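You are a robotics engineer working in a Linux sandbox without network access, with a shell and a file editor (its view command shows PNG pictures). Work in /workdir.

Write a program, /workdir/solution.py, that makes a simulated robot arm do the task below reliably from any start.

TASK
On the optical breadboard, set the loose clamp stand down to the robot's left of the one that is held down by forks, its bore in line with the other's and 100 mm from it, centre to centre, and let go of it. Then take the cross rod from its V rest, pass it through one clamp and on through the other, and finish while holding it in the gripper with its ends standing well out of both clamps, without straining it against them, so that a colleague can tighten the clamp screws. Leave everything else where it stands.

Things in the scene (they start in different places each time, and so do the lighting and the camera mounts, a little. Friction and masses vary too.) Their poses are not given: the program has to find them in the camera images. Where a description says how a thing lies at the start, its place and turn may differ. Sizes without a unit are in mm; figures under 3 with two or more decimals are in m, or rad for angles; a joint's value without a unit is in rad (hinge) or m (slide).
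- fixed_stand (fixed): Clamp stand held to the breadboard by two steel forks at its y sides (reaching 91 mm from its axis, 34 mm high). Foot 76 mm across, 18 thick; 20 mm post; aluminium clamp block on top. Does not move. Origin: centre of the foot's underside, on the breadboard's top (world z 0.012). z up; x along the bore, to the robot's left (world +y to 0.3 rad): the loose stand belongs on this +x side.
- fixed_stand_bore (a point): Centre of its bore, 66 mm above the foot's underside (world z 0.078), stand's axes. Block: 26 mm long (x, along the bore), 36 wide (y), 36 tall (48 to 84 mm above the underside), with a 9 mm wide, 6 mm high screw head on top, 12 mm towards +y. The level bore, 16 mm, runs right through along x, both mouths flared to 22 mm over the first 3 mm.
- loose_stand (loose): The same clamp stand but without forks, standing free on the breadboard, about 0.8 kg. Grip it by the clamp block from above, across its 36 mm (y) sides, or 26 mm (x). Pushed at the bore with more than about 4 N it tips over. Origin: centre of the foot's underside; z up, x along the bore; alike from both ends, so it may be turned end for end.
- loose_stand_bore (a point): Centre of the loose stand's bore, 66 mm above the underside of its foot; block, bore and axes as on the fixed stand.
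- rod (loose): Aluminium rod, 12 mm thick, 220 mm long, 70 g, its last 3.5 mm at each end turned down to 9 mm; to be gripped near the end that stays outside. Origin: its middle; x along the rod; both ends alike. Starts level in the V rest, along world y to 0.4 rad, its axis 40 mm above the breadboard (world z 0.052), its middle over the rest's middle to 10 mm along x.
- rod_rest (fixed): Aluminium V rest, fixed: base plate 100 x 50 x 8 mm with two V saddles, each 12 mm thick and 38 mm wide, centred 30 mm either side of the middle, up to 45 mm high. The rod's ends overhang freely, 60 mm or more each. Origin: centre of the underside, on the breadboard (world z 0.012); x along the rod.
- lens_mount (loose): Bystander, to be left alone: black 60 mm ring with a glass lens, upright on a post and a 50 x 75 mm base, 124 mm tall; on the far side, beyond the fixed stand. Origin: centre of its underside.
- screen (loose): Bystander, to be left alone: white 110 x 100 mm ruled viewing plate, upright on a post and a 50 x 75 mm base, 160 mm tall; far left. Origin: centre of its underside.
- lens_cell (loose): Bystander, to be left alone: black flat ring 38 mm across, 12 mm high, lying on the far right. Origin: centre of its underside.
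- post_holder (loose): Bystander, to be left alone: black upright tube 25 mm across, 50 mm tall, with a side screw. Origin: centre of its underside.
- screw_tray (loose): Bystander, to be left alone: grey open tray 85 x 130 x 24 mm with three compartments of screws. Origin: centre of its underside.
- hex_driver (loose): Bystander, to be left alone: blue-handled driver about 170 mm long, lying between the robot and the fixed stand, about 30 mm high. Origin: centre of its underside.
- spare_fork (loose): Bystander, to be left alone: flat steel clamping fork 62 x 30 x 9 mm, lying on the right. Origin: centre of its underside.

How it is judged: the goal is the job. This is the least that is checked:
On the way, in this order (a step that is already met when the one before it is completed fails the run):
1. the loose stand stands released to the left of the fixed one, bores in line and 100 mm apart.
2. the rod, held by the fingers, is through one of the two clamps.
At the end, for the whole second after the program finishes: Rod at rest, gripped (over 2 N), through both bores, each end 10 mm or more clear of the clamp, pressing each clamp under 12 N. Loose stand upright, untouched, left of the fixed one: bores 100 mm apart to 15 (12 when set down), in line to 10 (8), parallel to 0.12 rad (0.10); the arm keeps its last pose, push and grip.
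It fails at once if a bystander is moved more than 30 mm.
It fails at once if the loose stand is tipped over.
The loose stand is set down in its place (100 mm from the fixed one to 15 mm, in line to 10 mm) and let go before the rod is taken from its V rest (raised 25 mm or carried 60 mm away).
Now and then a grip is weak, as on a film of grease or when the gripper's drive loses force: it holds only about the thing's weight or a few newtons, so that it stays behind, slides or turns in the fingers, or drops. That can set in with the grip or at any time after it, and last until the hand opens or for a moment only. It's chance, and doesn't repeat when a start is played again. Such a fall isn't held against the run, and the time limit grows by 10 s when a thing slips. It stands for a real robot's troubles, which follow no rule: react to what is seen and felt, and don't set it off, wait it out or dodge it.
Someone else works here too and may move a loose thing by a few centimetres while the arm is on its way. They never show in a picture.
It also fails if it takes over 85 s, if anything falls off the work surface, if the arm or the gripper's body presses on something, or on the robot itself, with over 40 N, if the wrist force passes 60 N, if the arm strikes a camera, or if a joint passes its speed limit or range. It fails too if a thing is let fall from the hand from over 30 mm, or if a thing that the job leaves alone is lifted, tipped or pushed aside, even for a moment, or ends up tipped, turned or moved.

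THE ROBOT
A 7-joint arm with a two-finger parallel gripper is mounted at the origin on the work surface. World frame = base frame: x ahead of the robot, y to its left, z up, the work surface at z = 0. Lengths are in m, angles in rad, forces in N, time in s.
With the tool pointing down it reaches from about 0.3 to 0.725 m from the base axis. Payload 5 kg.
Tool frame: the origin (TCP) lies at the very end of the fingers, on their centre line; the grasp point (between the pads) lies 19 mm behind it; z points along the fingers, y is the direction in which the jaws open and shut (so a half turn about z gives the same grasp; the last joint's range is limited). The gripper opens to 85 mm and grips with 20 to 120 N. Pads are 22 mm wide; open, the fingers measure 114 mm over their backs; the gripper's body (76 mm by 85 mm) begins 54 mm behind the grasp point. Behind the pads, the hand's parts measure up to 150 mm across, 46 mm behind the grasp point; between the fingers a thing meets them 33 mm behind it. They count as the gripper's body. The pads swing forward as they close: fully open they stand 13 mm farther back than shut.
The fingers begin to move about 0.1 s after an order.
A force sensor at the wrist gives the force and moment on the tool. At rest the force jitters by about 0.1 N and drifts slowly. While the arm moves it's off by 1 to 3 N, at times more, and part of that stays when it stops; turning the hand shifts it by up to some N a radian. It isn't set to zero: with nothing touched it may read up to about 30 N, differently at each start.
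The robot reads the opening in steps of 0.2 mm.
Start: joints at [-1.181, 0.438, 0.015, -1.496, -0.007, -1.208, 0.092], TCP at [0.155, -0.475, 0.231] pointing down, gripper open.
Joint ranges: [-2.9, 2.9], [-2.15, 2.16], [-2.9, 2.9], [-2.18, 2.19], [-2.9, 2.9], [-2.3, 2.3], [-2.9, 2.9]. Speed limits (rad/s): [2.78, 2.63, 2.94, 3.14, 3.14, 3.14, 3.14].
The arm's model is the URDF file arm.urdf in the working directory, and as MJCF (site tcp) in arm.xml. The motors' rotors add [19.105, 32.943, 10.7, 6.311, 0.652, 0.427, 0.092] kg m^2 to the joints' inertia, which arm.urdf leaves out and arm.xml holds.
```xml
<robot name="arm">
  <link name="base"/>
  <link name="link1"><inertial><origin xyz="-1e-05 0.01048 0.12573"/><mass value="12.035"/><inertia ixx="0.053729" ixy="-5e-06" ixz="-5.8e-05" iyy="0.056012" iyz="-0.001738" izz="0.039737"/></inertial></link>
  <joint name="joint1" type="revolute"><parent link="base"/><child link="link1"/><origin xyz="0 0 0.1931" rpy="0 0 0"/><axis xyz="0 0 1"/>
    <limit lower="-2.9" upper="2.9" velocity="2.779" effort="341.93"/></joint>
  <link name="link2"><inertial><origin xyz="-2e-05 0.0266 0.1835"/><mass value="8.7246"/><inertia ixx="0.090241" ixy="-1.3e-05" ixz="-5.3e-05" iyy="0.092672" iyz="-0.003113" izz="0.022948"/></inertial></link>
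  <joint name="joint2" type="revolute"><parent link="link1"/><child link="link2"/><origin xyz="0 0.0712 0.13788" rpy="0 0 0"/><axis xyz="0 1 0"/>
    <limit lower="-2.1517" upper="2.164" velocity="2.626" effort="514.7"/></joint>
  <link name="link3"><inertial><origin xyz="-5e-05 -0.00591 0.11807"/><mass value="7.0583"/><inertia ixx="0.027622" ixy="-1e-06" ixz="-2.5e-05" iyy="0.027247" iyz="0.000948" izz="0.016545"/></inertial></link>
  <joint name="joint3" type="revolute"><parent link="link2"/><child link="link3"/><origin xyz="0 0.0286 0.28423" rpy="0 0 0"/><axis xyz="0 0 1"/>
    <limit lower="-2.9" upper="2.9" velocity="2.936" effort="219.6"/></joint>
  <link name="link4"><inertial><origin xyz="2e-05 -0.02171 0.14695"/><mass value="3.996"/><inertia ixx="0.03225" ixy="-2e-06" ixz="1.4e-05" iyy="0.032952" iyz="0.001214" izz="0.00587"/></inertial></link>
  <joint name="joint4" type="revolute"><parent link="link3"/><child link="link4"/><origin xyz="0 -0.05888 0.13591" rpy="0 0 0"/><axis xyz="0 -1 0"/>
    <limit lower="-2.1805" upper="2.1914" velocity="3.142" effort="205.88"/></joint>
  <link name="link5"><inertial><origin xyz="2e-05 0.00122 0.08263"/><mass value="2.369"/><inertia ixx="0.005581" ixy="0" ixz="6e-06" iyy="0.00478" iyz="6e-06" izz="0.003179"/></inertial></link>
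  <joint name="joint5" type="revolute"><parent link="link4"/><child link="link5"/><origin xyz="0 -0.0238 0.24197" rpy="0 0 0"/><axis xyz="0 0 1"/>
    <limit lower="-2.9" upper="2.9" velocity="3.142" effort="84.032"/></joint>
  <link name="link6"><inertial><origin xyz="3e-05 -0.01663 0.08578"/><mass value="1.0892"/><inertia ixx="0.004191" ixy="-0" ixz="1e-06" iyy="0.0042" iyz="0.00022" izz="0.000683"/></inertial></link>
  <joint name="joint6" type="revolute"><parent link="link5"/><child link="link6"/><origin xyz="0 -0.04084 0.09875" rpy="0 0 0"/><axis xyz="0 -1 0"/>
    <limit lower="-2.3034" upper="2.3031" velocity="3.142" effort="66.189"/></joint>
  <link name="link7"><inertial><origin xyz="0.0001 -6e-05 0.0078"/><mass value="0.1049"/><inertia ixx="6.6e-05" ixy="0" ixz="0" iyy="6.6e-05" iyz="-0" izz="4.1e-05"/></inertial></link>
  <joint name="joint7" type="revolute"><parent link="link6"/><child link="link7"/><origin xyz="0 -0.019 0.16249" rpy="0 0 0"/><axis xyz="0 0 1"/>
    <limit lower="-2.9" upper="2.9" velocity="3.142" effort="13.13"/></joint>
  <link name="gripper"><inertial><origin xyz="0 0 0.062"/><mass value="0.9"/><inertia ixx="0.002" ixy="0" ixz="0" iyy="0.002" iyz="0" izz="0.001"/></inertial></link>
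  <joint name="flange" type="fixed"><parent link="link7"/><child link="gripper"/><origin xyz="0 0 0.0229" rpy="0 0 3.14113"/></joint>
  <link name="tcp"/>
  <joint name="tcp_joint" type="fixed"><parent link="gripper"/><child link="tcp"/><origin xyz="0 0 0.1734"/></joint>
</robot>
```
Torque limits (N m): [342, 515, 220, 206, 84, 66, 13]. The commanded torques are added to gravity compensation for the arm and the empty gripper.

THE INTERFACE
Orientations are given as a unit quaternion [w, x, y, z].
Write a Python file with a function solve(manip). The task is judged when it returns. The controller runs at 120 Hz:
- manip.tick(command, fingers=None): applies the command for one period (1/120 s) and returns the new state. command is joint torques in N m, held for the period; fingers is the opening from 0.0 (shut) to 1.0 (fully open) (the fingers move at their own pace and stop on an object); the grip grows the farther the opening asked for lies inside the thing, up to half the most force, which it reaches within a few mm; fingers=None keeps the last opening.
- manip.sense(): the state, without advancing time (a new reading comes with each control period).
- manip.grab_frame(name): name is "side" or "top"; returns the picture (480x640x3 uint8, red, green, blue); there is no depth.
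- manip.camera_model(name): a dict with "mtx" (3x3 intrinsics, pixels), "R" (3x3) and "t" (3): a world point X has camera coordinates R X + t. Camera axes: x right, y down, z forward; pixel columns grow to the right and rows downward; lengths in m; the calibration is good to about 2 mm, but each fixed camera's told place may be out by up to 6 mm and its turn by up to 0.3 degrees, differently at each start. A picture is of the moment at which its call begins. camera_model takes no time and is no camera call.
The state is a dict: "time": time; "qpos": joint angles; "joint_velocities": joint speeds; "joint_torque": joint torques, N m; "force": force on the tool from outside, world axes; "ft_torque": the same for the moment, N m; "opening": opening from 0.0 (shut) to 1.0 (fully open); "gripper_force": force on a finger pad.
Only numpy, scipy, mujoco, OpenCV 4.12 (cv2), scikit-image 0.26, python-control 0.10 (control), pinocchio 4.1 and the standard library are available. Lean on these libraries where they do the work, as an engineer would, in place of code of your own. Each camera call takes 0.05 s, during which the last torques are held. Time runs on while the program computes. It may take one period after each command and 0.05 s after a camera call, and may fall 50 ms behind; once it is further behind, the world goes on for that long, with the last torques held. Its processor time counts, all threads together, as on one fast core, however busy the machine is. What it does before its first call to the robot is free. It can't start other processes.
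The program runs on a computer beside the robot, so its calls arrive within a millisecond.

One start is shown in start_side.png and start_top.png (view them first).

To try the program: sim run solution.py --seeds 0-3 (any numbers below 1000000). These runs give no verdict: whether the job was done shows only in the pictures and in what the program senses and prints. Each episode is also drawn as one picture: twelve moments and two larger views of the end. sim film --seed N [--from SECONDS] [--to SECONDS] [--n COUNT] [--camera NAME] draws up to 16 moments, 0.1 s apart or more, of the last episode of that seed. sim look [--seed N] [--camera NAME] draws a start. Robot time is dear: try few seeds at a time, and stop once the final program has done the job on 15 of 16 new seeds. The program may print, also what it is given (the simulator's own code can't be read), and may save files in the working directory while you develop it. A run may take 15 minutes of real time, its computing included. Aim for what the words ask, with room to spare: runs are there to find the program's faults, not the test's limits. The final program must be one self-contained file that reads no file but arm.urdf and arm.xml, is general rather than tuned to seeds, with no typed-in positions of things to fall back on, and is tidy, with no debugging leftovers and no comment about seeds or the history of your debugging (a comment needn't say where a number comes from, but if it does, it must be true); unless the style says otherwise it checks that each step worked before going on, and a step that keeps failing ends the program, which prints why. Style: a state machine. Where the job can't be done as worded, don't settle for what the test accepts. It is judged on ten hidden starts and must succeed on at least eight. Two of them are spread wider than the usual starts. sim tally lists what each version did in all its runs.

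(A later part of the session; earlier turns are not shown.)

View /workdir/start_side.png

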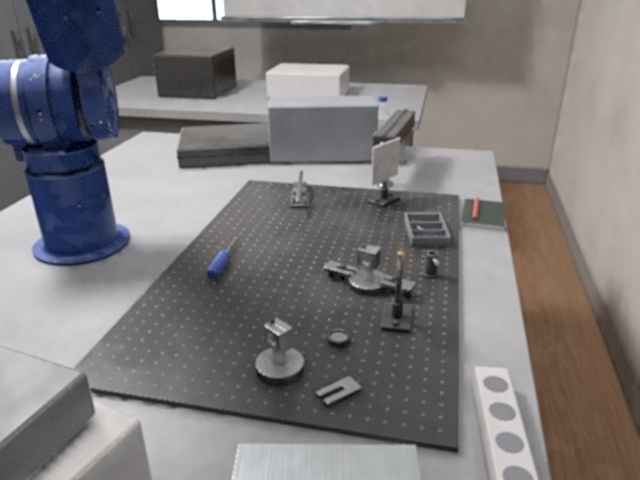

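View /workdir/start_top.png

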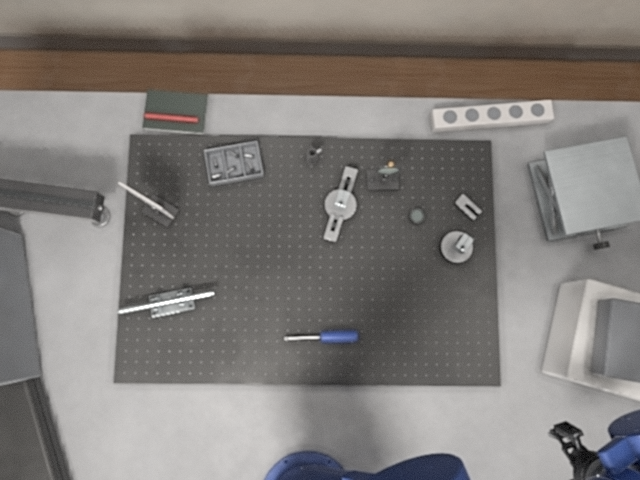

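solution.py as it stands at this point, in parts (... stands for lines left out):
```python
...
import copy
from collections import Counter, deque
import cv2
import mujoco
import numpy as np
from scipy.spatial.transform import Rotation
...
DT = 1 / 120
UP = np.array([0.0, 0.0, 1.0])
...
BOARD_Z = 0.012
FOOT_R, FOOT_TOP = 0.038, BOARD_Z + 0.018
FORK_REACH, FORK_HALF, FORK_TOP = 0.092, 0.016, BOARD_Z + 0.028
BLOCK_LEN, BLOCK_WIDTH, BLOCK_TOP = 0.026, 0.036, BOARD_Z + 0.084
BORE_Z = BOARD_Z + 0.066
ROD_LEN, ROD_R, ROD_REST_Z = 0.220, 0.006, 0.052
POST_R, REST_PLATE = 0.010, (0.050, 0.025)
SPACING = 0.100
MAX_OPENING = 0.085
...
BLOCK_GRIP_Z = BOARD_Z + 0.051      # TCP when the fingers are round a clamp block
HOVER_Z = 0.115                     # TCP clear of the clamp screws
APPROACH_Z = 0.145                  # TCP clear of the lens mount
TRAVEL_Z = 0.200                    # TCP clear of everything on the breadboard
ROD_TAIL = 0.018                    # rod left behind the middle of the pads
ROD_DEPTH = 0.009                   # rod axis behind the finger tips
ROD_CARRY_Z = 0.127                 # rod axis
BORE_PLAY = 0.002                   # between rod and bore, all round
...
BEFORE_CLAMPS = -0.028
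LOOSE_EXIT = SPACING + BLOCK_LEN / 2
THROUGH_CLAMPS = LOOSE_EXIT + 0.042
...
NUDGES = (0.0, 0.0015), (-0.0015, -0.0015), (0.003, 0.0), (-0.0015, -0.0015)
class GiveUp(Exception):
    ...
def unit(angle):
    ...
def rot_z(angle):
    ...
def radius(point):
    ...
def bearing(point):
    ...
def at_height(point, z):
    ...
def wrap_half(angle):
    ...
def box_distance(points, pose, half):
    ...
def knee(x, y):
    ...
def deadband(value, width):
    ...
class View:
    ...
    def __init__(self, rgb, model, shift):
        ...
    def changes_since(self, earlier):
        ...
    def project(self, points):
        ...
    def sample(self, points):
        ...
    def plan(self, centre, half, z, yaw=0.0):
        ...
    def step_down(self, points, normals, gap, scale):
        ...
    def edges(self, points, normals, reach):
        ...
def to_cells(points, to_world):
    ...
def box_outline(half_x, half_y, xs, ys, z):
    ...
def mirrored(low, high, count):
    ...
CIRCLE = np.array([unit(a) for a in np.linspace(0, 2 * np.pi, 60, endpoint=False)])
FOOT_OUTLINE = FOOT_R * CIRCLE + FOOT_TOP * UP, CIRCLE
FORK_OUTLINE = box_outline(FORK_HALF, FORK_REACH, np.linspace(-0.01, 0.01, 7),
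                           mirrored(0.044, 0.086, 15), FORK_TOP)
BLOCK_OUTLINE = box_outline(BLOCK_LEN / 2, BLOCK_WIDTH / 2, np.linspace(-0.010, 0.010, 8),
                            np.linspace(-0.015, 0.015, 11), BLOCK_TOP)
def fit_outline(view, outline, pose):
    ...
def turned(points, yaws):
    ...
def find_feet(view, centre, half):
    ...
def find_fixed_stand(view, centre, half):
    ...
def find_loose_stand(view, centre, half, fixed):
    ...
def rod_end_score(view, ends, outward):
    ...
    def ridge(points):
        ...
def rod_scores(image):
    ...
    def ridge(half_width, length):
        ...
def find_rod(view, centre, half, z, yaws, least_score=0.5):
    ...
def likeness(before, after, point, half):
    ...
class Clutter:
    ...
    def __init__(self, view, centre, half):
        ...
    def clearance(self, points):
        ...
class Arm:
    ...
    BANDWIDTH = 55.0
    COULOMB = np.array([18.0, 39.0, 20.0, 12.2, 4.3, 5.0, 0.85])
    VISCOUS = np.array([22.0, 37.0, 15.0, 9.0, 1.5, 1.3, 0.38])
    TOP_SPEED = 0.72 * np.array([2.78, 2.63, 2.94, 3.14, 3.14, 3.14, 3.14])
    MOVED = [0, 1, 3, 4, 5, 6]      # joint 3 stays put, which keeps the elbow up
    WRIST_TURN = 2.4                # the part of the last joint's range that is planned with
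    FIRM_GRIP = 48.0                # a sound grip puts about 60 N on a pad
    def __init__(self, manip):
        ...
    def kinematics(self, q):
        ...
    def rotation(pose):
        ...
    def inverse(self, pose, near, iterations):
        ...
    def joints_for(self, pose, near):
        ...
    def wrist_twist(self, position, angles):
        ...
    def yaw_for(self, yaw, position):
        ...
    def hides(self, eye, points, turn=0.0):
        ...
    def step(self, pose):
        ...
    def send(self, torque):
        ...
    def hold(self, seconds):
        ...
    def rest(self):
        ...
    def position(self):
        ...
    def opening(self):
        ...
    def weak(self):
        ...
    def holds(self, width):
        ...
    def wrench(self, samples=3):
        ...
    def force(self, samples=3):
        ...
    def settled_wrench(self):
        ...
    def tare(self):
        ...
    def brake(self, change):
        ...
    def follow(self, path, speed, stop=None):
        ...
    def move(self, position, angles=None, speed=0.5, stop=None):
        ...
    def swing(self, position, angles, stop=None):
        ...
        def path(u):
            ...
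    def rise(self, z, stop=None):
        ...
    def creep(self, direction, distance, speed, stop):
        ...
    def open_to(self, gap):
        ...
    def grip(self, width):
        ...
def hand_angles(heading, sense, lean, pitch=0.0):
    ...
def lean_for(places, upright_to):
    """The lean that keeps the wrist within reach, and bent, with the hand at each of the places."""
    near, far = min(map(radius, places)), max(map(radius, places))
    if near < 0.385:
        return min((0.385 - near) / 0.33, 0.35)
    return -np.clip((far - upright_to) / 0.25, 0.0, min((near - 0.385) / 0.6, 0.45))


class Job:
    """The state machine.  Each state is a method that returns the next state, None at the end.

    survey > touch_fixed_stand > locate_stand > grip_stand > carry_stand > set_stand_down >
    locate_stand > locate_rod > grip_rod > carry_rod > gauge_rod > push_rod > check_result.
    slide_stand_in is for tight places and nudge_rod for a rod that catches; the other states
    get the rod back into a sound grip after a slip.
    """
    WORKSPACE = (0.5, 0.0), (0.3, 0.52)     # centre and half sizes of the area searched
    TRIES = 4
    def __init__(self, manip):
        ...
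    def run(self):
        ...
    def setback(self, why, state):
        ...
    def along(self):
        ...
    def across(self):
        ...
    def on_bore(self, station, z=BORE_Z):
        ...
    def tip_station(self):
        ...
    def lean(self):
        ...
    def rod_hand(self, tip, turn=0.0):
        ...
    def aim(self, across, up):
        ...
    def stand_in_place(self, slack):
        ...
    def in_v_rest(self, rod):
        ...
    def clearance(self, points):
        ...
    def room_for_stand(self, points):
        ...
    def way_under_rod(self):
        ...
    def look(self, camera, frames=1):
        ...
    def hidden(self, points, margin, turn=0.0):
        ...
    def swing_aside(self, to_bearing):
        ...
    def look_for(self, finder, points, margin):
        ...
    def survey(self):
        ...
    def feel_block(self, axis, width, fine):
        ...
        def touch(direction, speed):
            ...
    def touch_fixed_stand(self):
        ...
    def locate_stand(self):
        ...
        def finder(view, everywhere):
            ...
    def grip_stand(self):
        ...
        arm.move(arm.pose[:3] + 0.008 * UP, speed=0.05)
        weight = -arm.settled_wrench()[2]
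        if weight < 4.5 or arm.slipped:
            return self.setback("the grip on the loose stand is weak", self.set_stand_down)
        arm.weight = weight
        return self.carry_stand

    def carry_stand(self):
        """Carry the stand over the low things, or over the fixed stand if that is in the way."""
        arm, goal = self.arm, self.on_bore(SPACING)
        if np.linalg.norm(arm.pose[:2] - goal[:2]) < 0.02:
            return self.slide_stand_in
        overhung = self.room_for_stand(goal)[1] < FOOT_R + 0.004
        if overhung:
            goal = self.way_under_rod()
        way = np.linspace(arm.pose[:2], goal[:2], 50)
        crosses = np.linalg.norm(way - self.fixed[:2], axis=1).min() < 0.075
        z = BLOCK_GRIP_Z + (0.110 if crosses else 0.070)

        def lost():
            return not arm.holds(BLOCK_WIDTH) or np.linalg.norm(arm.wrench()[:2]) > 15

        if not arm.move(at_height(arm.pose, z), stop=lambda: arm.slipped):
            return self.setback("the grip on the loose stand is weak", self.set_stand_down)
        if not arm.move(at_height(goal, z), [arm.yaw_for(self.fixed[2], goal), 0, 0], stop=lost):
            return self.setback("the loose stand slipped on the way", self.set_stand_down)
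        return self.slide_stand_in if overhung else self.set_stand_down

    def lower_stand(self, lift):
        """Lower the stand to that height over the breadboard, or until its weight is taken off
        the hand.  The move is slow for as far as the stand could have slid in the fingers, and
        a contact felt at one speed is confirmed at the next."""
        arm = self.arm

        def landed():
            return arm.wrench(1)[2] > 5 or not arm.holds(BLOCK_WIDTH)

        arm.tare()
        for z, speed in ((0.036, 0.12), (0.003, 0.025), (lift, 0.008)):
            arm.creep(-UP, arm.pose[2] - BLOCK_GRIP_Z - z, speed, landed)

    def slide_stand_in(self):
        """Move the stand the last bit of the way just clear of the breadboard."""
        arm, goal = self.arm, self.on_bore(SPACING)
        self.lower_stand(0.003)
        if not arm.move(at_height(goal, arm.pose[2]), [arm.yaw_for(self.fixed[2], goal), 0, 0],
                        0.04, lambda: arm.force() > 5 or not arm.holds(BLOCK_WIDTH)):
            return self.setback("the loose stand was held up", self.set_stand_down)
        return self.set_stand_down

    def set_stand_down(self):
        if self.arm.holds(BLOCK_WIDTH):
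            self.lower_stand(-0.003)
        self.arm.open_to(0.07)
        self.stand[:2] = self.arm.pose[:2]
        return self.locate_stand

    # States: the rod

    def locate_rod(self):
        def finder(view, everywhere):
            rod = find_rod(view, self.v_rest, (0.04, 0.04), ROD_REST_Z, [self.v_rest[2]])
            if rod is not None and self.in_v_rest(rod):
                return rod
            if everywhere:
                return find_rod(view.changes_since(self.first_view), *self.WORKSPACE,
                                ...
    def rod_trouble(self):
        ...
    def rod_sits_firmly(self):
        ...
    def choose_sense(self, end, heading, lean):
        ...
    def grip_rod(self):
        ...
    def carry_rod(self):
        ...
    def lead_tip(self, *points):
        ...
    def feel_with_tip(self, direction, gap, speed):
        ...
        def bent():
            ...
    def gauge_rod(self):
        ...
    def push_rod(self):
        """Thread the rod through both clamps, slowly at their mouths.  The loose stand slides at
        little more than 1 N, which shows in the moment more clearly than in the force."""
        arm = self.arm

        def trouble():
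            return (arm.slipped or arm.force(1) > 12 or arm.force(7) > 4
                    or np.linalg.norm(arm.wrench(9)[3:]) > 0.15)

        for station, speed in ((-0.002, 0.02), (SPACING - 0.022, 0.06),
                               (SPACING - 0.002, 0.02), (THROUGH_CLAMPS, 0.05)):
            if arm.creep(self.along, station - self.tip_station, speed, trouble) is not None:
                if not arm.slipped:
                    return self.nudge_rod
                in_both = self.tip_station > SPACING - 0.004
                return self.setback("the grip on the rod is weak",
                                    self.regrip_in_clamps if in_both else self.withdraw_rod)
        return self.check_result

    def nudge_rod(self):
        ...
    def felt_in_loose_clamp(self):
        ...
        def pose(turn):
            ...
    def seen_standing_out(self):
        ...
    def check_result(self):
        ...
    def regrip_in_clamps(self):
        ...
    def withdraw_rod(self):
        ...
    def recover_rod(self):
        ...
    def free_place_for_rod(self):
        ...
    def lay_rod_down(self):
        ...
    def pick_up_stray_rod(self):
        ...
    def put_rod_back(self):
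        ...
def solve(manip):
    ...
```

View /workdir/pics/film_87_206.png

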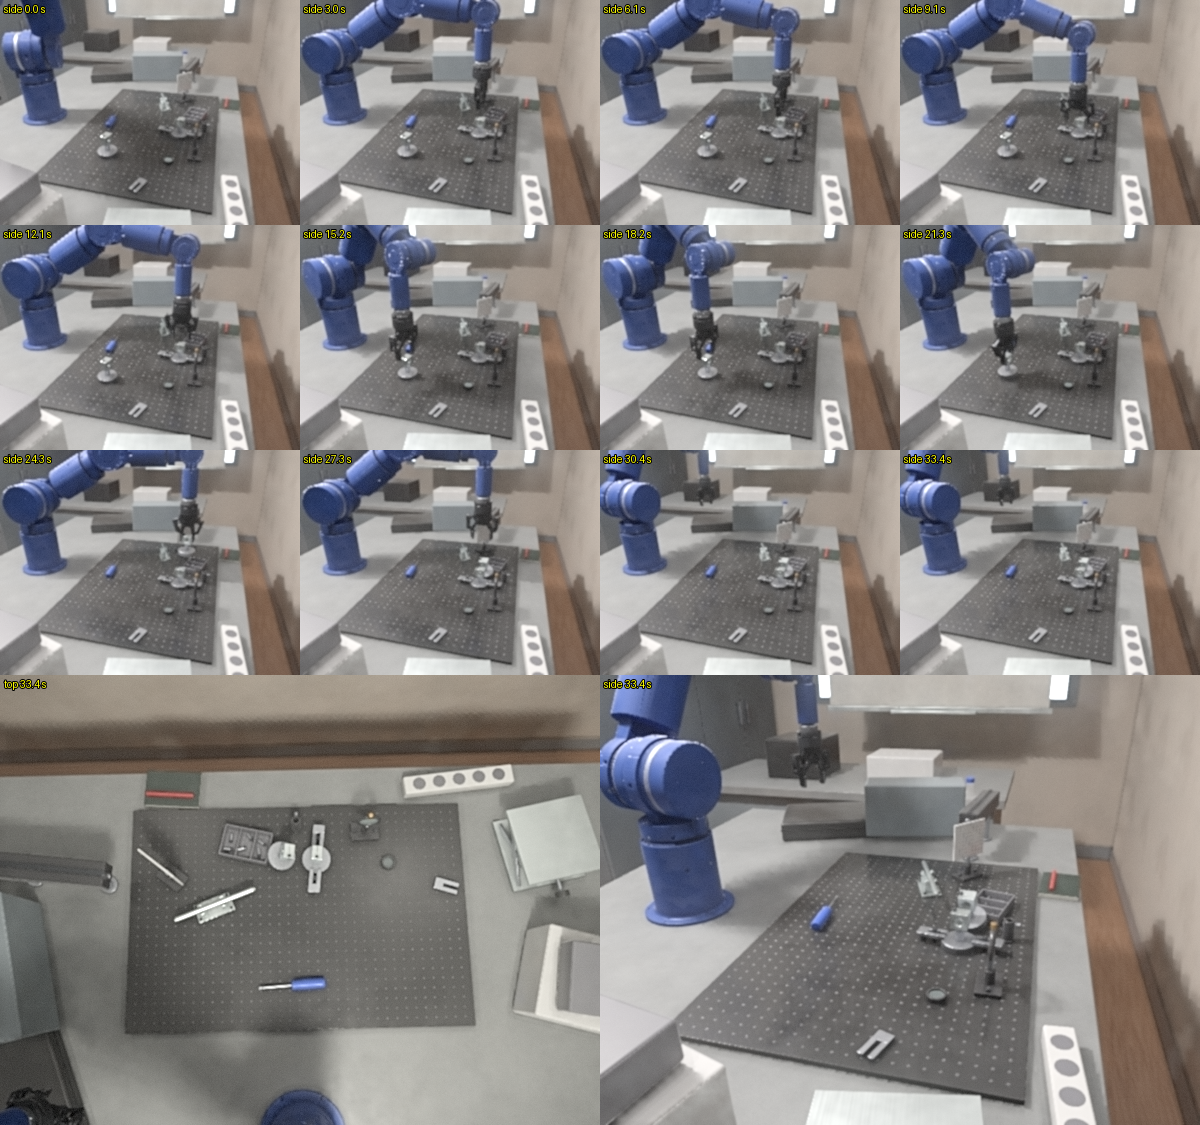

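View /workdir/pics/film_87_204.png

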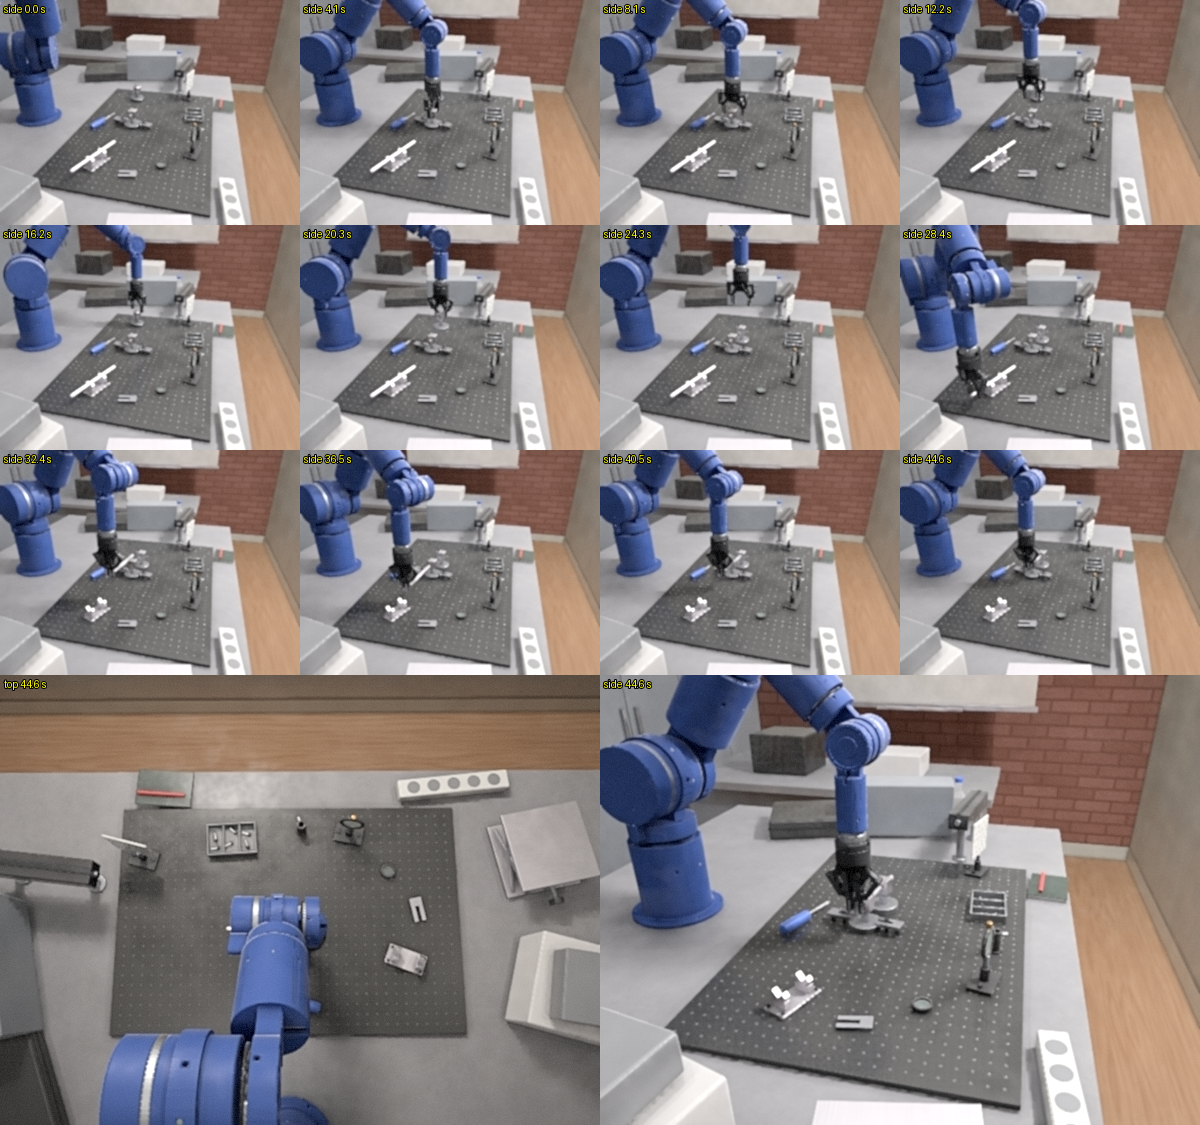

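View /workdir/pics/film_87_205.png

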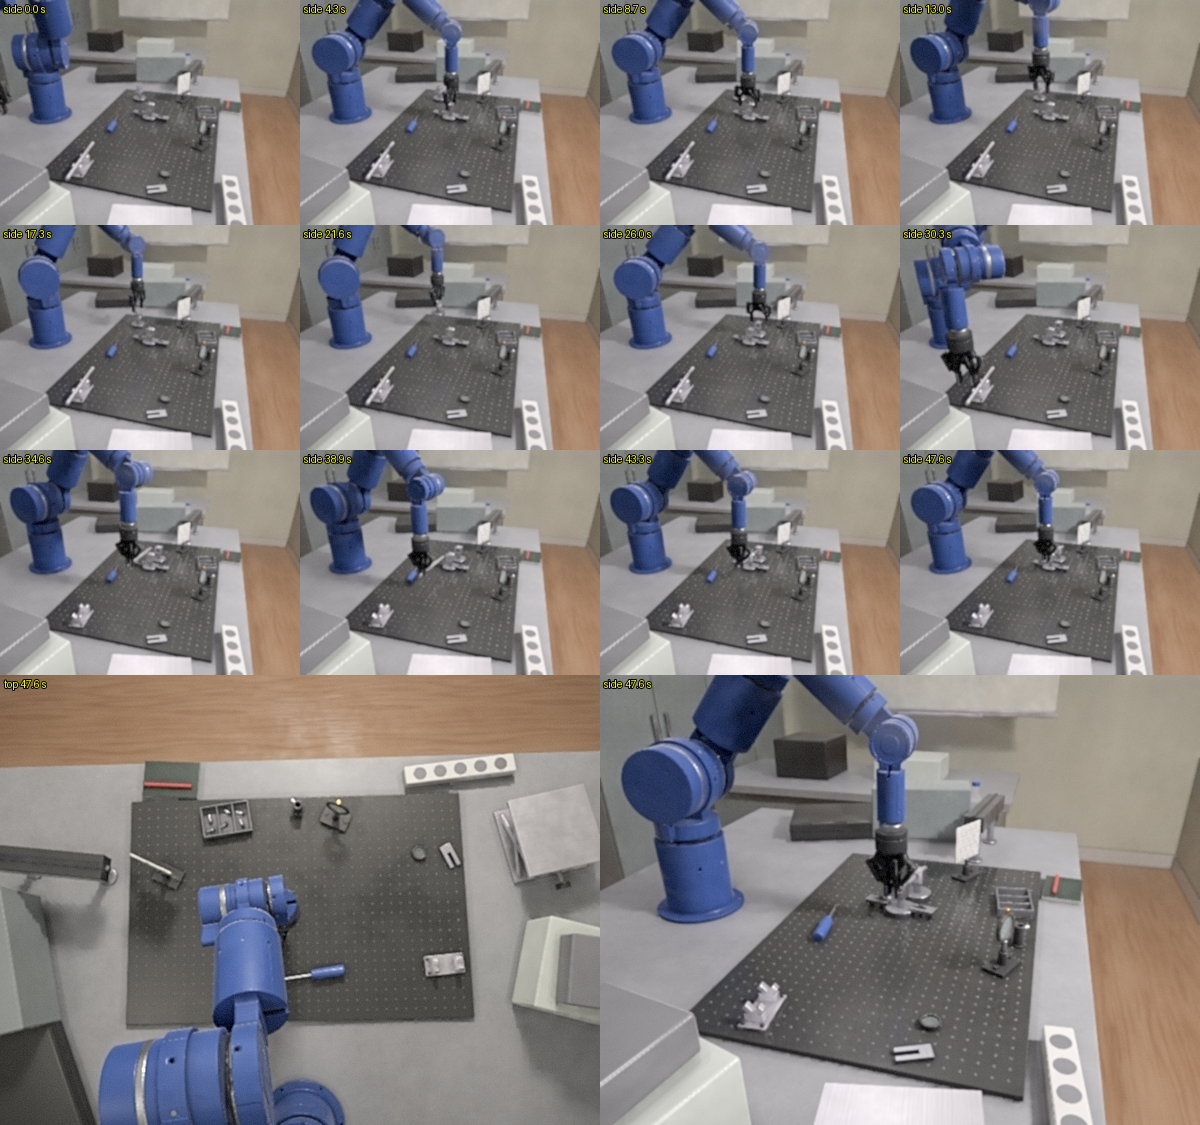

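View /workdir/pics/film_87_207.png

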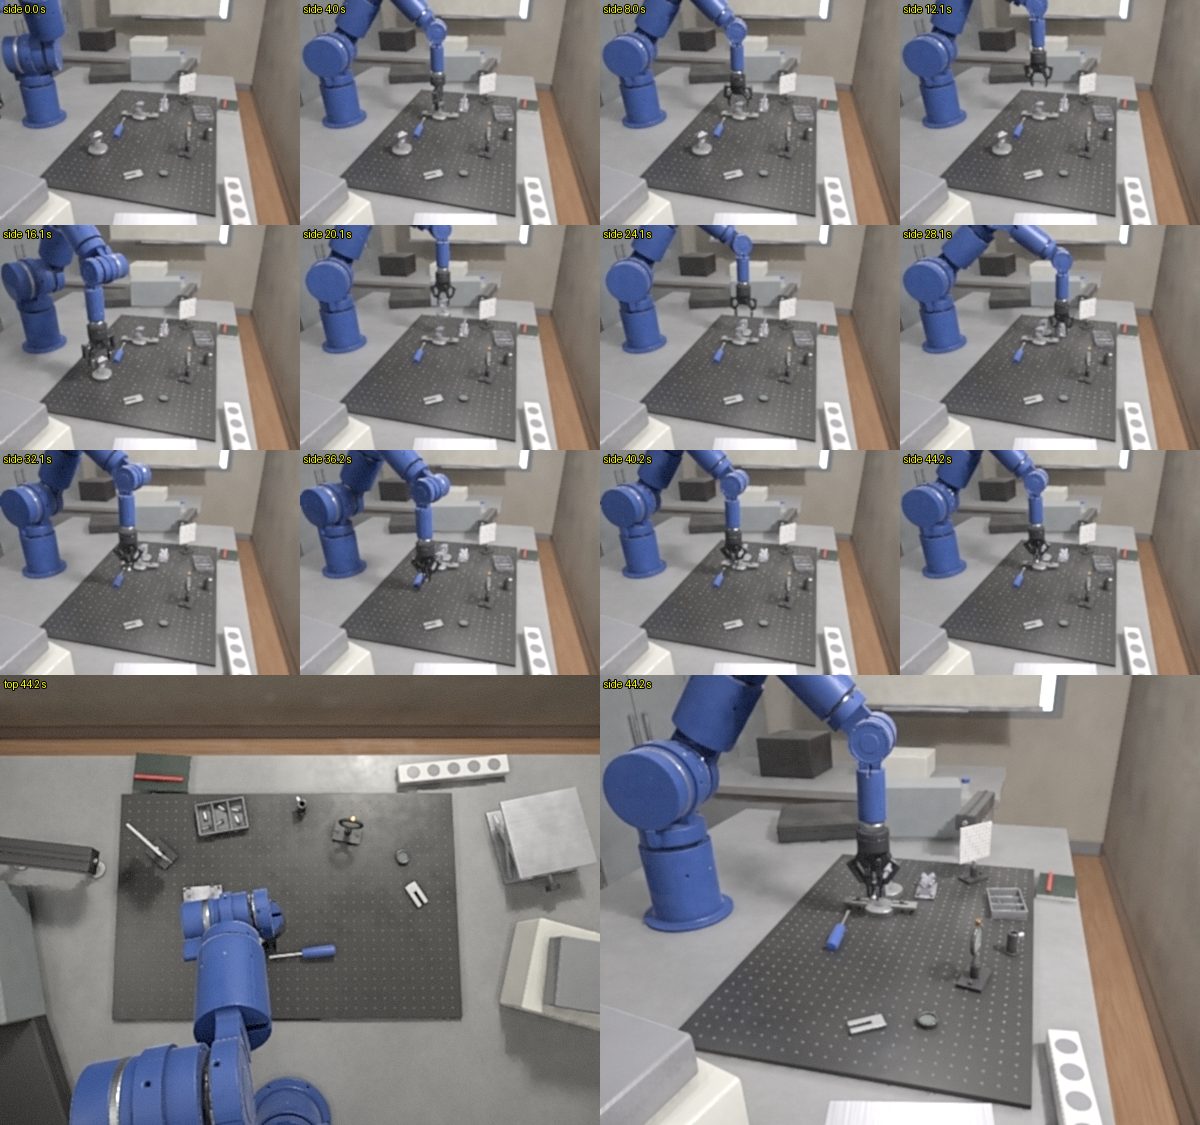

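```bash
cd /workdir && cat dev/cap.py; cat dev/vt3.py; ls data | head -20; sim tally | tail -2; sim look --seed 206 --camera top
```

```text
import numpy as np, time, os
def solve(manip):
    d={}
    for n in ("top","side"):
        d[n]=np.array([manip.grab_frame(n) for _ in range(3)])
        for k,v in manip.camera_model(n).items(): d[n+"_"+k]=np.array(v)
    name="data/c_%d.npz"%int(d["top"][0].sum())
    np.savez_compressed(name,**d)
    print(name)
import sys,time,glob,pickle; sys.path.insert(0,'/workdir')
import solution as S
from solution import *
np.set_printoptions(precision=3,suppress=True,linewidth=200)
def tops(v):
    c=[]
    for yaw in np.arange(0,np.pi,.04):
        im,W=v.plan((.5,0),(.75,.75),.052,yaw);sc=rod_scores(im)
        yy,xx=np.mgrid[:im.shape[0],:im.shape[1]];X=W[0,0]*xx+W[0,1]*yy+W[0,2];Y=W[1,0]*xx+W[1,1]*yy+W[1,2]
        sc[(abs(X-.5)>.3)|(abs(Y)>.52)]=-1
        for _ in range(2):
            _,t,_,k=cv2.minMaxLoc(sc);c.append((t,(W@[*k,1])[:2]));cv2.circle(sc,k,25,-1,-1)
    c.sort(key=lambda x:-x[0]);return round(c[0][0],2),next((round(t,2),p) for t,p in c if np.linalg.norm(p-c[0][1])>.05)
def one(a):
    f=a
    d=np.load(f)
    v=View(d['top'].astype('f4').mean(0),dict(mtx=d['top_mtx'],R=d['top_R'],t=d['top_t']),np.zeros(3))
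    F=find_fixed_stand(v,*Job.WORKSPACE);L=find_loose_stand(v,*Job.WORKSPACE,F);t=time.time()
    R=find_rod(v,*Job.WORKSPACE,ROD_REST_Z,np.pi/2+np.arange(-.8,.81,.04));t=time.time()-t
    R2=find_rod(v,R,(.04,.04),ROD_REST_Z,[R[2]]) if R is not None else None
    return (f[5:-4],F,L,R,(R2-R)*1e3 if R2 is not None else None,tops(v),round(t,1))
from multiprocessing import Pool
with Pool(4) as p:
    for r in p.map(one,sorted(glob.glob('data/c_*.npz'))+sorted(glob.glob('data/s*.npz'))): print(*r)
c_102111284.npz
c_102149831.npz
c_102780178.npz
c_102974989.npz
c_106032107.npz
c_107384004.npz
c_107784756.npz
c_107853819.npz
c_107931706.npz
c_108056399.npz
c_108400741.npz
c_108589696.npz
c_108656956.npz
c_109424410.npz
c_109553706.npz
c_109808905.npz
c_109978440.npz
c_110660616.npz
c_111194201.npz
c_111208658.npz
version 11, dev/fault.py: 6 runs, on seeds 4,7-10; peak wrist force 14 N, highest fall 41 mm, largest shift of a thing to be left alone 0 mm
version 12, solution.py as it stands: 8 runs, on seeds 200-207; peak wrist force 12 N, highest fall 2 mm, largest shift of a thing to be left alone 0 mm
picture: /workdir/pics/look_1.png
```

```bash
cd /workdir && sim run dev/cap.py --seeds 203 | grep data/; sim run dev/cap.py --seeds 206 | grep data/; ls data/c_*.npz data/s*.npz | wc -l
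```

```text
    data/c_116035617.npz
    data/c_116318231.npz
44
```

```bash
cd /workdir && cat > dev/goal.py <<'E'
import sys,glob; sys.path.insert(0,'/workdir')
from solution import *
tiles=[]
for f in ['data/c_116318231.npz','data/c_116035617.npz']:
    d=np.load(f)
    v=View(d['top'].astype('f4').mean(0),dict(mtx=d['top_mtx'],R=d['top_R'],t=d['top_t']),np.zeros(3))
    F=find_fixed_stand(v,*Job.WORKSPACE);print(F,-d['top_R'].T@d['top_t'])
    goal=at_height(F,0)+.1*unit(F[2])
    for z in (0.012,0.036):
        g=np.arange(-.12,.12,.0004)
        P=at_height(goal,z)-g[:,None,None]*np.array([1,0,0])-g[None,:,None]*np.array([0,1,0])
        im=cv2.cvtColor(np.uint8(np.clip((np.exp(v.sample(P))-40)*1.8,0,255)),cv2.COLOR_GRAY2BGR)
        cv2.circle(im,(300,300),95,(0,0,255),1);tiles.append(im)
cv2.imwrite('/tmp/g.png',np.vstack([np.hstack(tiles[:2]),np.hstack(tiles[2:])]))
E
python3 dev/goal.py
```

View /tmp/g.png

```text
[ 0.69811149 -0.05120529  1.46500622] [ 0.37603198 -0.00725239  1.28474339]
[ 0.65745853 -0.05405741  1.41272407] [ 0.40108478 -0.01697119  1.27368228]
```

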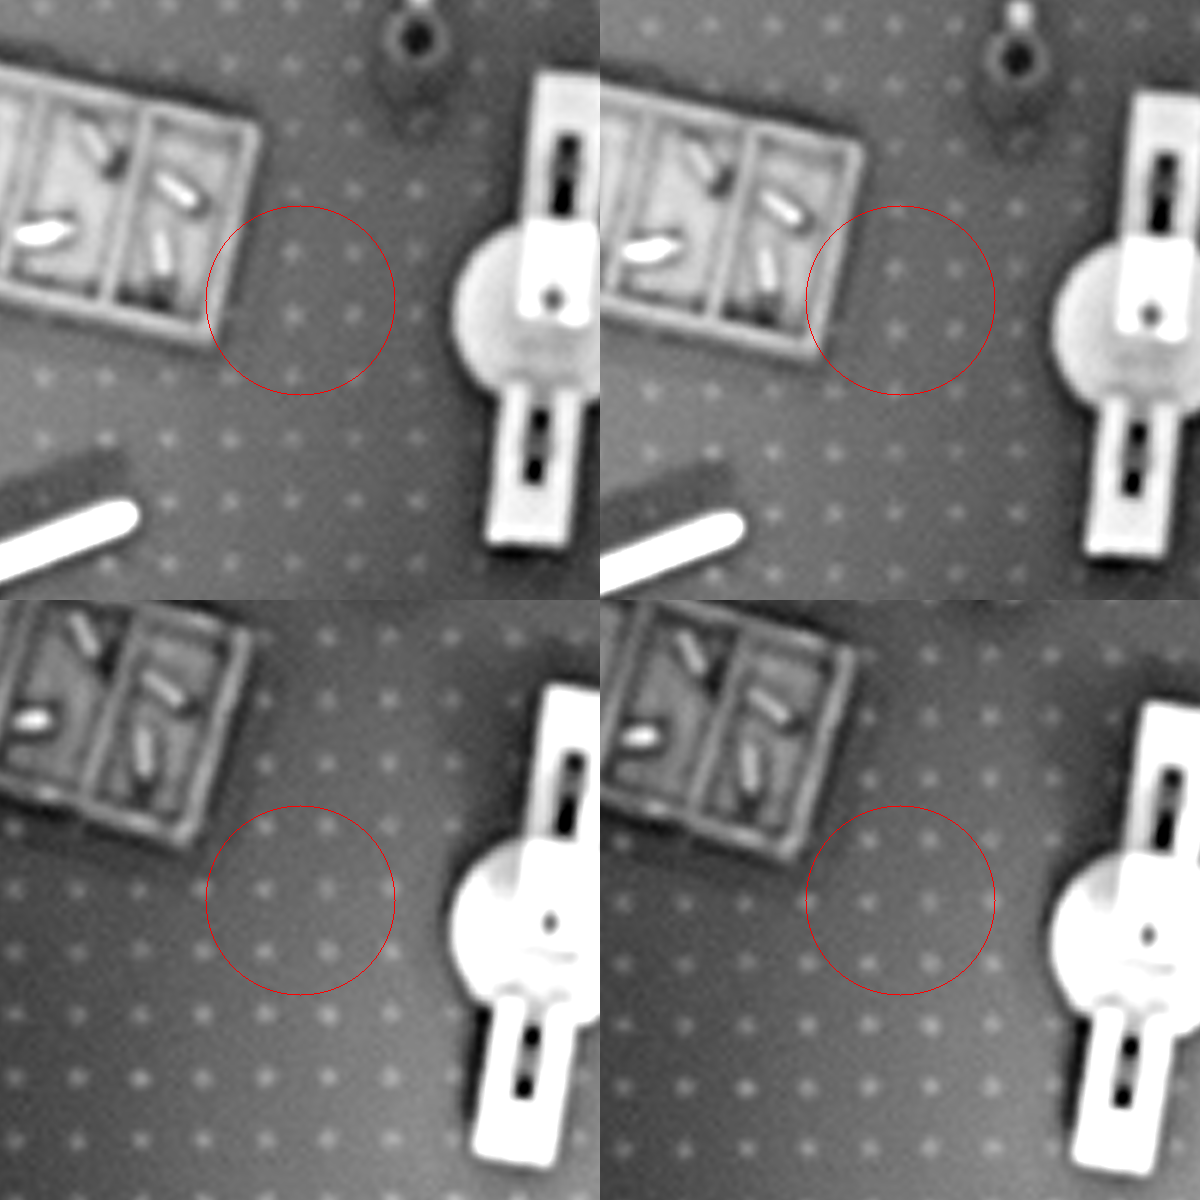

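```bash
cd /workdir && cp solution.py dev/solution_v12.py && python3 - <<'E'
s=open('solution.py').read()
def rep(a,b):
    global s
    assert s.count(a)==1,a
    s=s.replace(a,b)
a=s.index("    def carry_stand(self):"); b=s.index("    def lower_stand(self, lift):")
s=s[:a]+'''    def fly_stand(self, goal, yaw):
        """Take the stand over the low things, or over the fixed stand if that is in the way;
        False on a slip or a knock."""
        arm = self.arm
        way = np.linspace(arm.pose[:2], goal[:2], 50)
        crosses = np.linalg.norm(way - self.fixed[:2], axis=1).min() < 0.075
        z = BLOCK_GRIP_Z + (0.110 if crosses else 0.070)

        def lost():
            return not arm.holds(BLOCK_WIDTH) or np.linalg.norm(arm.wrench()[:2]) > 15

        return (arm.move(at_height(arm.pose, z), stop=lambda: arm.slipped)
                and arm.move(at_height(goal, z), [arm.yaw_for(yaw, goal), 0, 0], stop=lost))

    def carry_stand(self):
        goal = self.on_bore(SPACING)
        if np.linalg.norm(self.arm.pose[:2] - goal[:2]) < 0.02:
            return self.slide_stand_in
        overhung = self.room_for_stand(goal)[1] < FOOT_R + 0.004
        if not self.fly_stand(self.way_under_rod() if overhung else goal, self.fixed[2]):
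            return self.setback("the loose stand slipped on the way", self.set_stand_down)
        return self.slide_stand_in if overhung else self.set_stand_down

'''+s[b:]
rep('''    def slide_stand_in(self):
        """Move the stand the last bit of the way just clear of the breadboard."""
        arm, goal = self.arm, self.on_bore(SPACING)
        self.lower_stand(0.003)
''','''    def stand_on_something(self):
        """Whether the stand, in a firm grip, has landed too high where the survey saw a thing."""
        arm, place = self.arm, self.arm.pose[:3]
        return (place[2] > BLOCK_GRIP_Z + 0.005 and not arm.slipped
                and radius(place - self.stand) > 0.02
                and self.clutter.clearance(place[None, None] - self.shift)[0, 0] < FOOT_R + 0.005)

    def slide_stand_in(self):
        """Move the stand the last bit of the way just clear of the breadboard."""
        arm, goal = self.arm, self.on_bore(SPACING)
        self.lower_stand(0.003)
        if self.stand_on_something():
            return self.take_stand_back
''')
rep('''            self.lower_stand(-0.003)
        self.arm.open_to(0.07)
        self.stand[:2] = self.arm.pose[:2]
        return self.locate_stand
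''','''            self.lower_stand(-0.003)
            if self.stand_on_something():
                return self.take_stand_back
        self.arm.open_to(0.07)
        self.stand[:2] = self.arm.pose[:2]
        return self.locate_stand

    def take_stand_back(self):
        self.fly_stand(self.stand, self.stand[2])
        self.lower_stand(-0.003)
        self.arm.open_to(0.07)
        self.arm.rise(HOVER_Z)
        raise GiveUp("a thing that is to be left alone lies where the loose stand has to go")
''')
rep('''    slide_stand_in is for tight places and nudge_rod for a rod that catches; the other states
    get the rod back into a sound grip after a slip.
''','''    slide_stand_in is for tight places, take_stand_back for a place that is taken, and nudge_rod
    for a rod that catches; the other states get the rod back into a sound grip after a slip.
''')
rep("little more than 1 N, which shows","less than 2 N, which shows")
open('solution.py','w').write(s)
E
awk 'length>100' solution.py; sim run solution.py --seeds 206
```

```text
seed 206: ran (33.75 s, 0.29 s of it while the program computed)
  peaks (forces smoothed over 0.04 s; joint_speed as a share of its limit): {'wrist_N': 10.9, 'joint_speed': 0.71}; upsets: ['loose_stand was moved 22 mm at 13.5 s']
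  printed:
      0.0 s  survey
      0.1 s  touch_fixed_stand
     11.8 s  locate_stand
     12.6 s  grip_stand
             the loose stand seems to have moved
     14.6 s  locate_stand
     16.1 s  grip_stand
     21.0 s  carry_stand
     23.6 s  set_stand_down
     25.8 s  take_stand_back
    Stopped in take_stand_back: a thing that is to be left alone lies where the loose stand has to go.
seed 206 drawn, picture: /workdir/pics/film_90_206.png
1 run
```

View /workdir/pics/film_90_206.png

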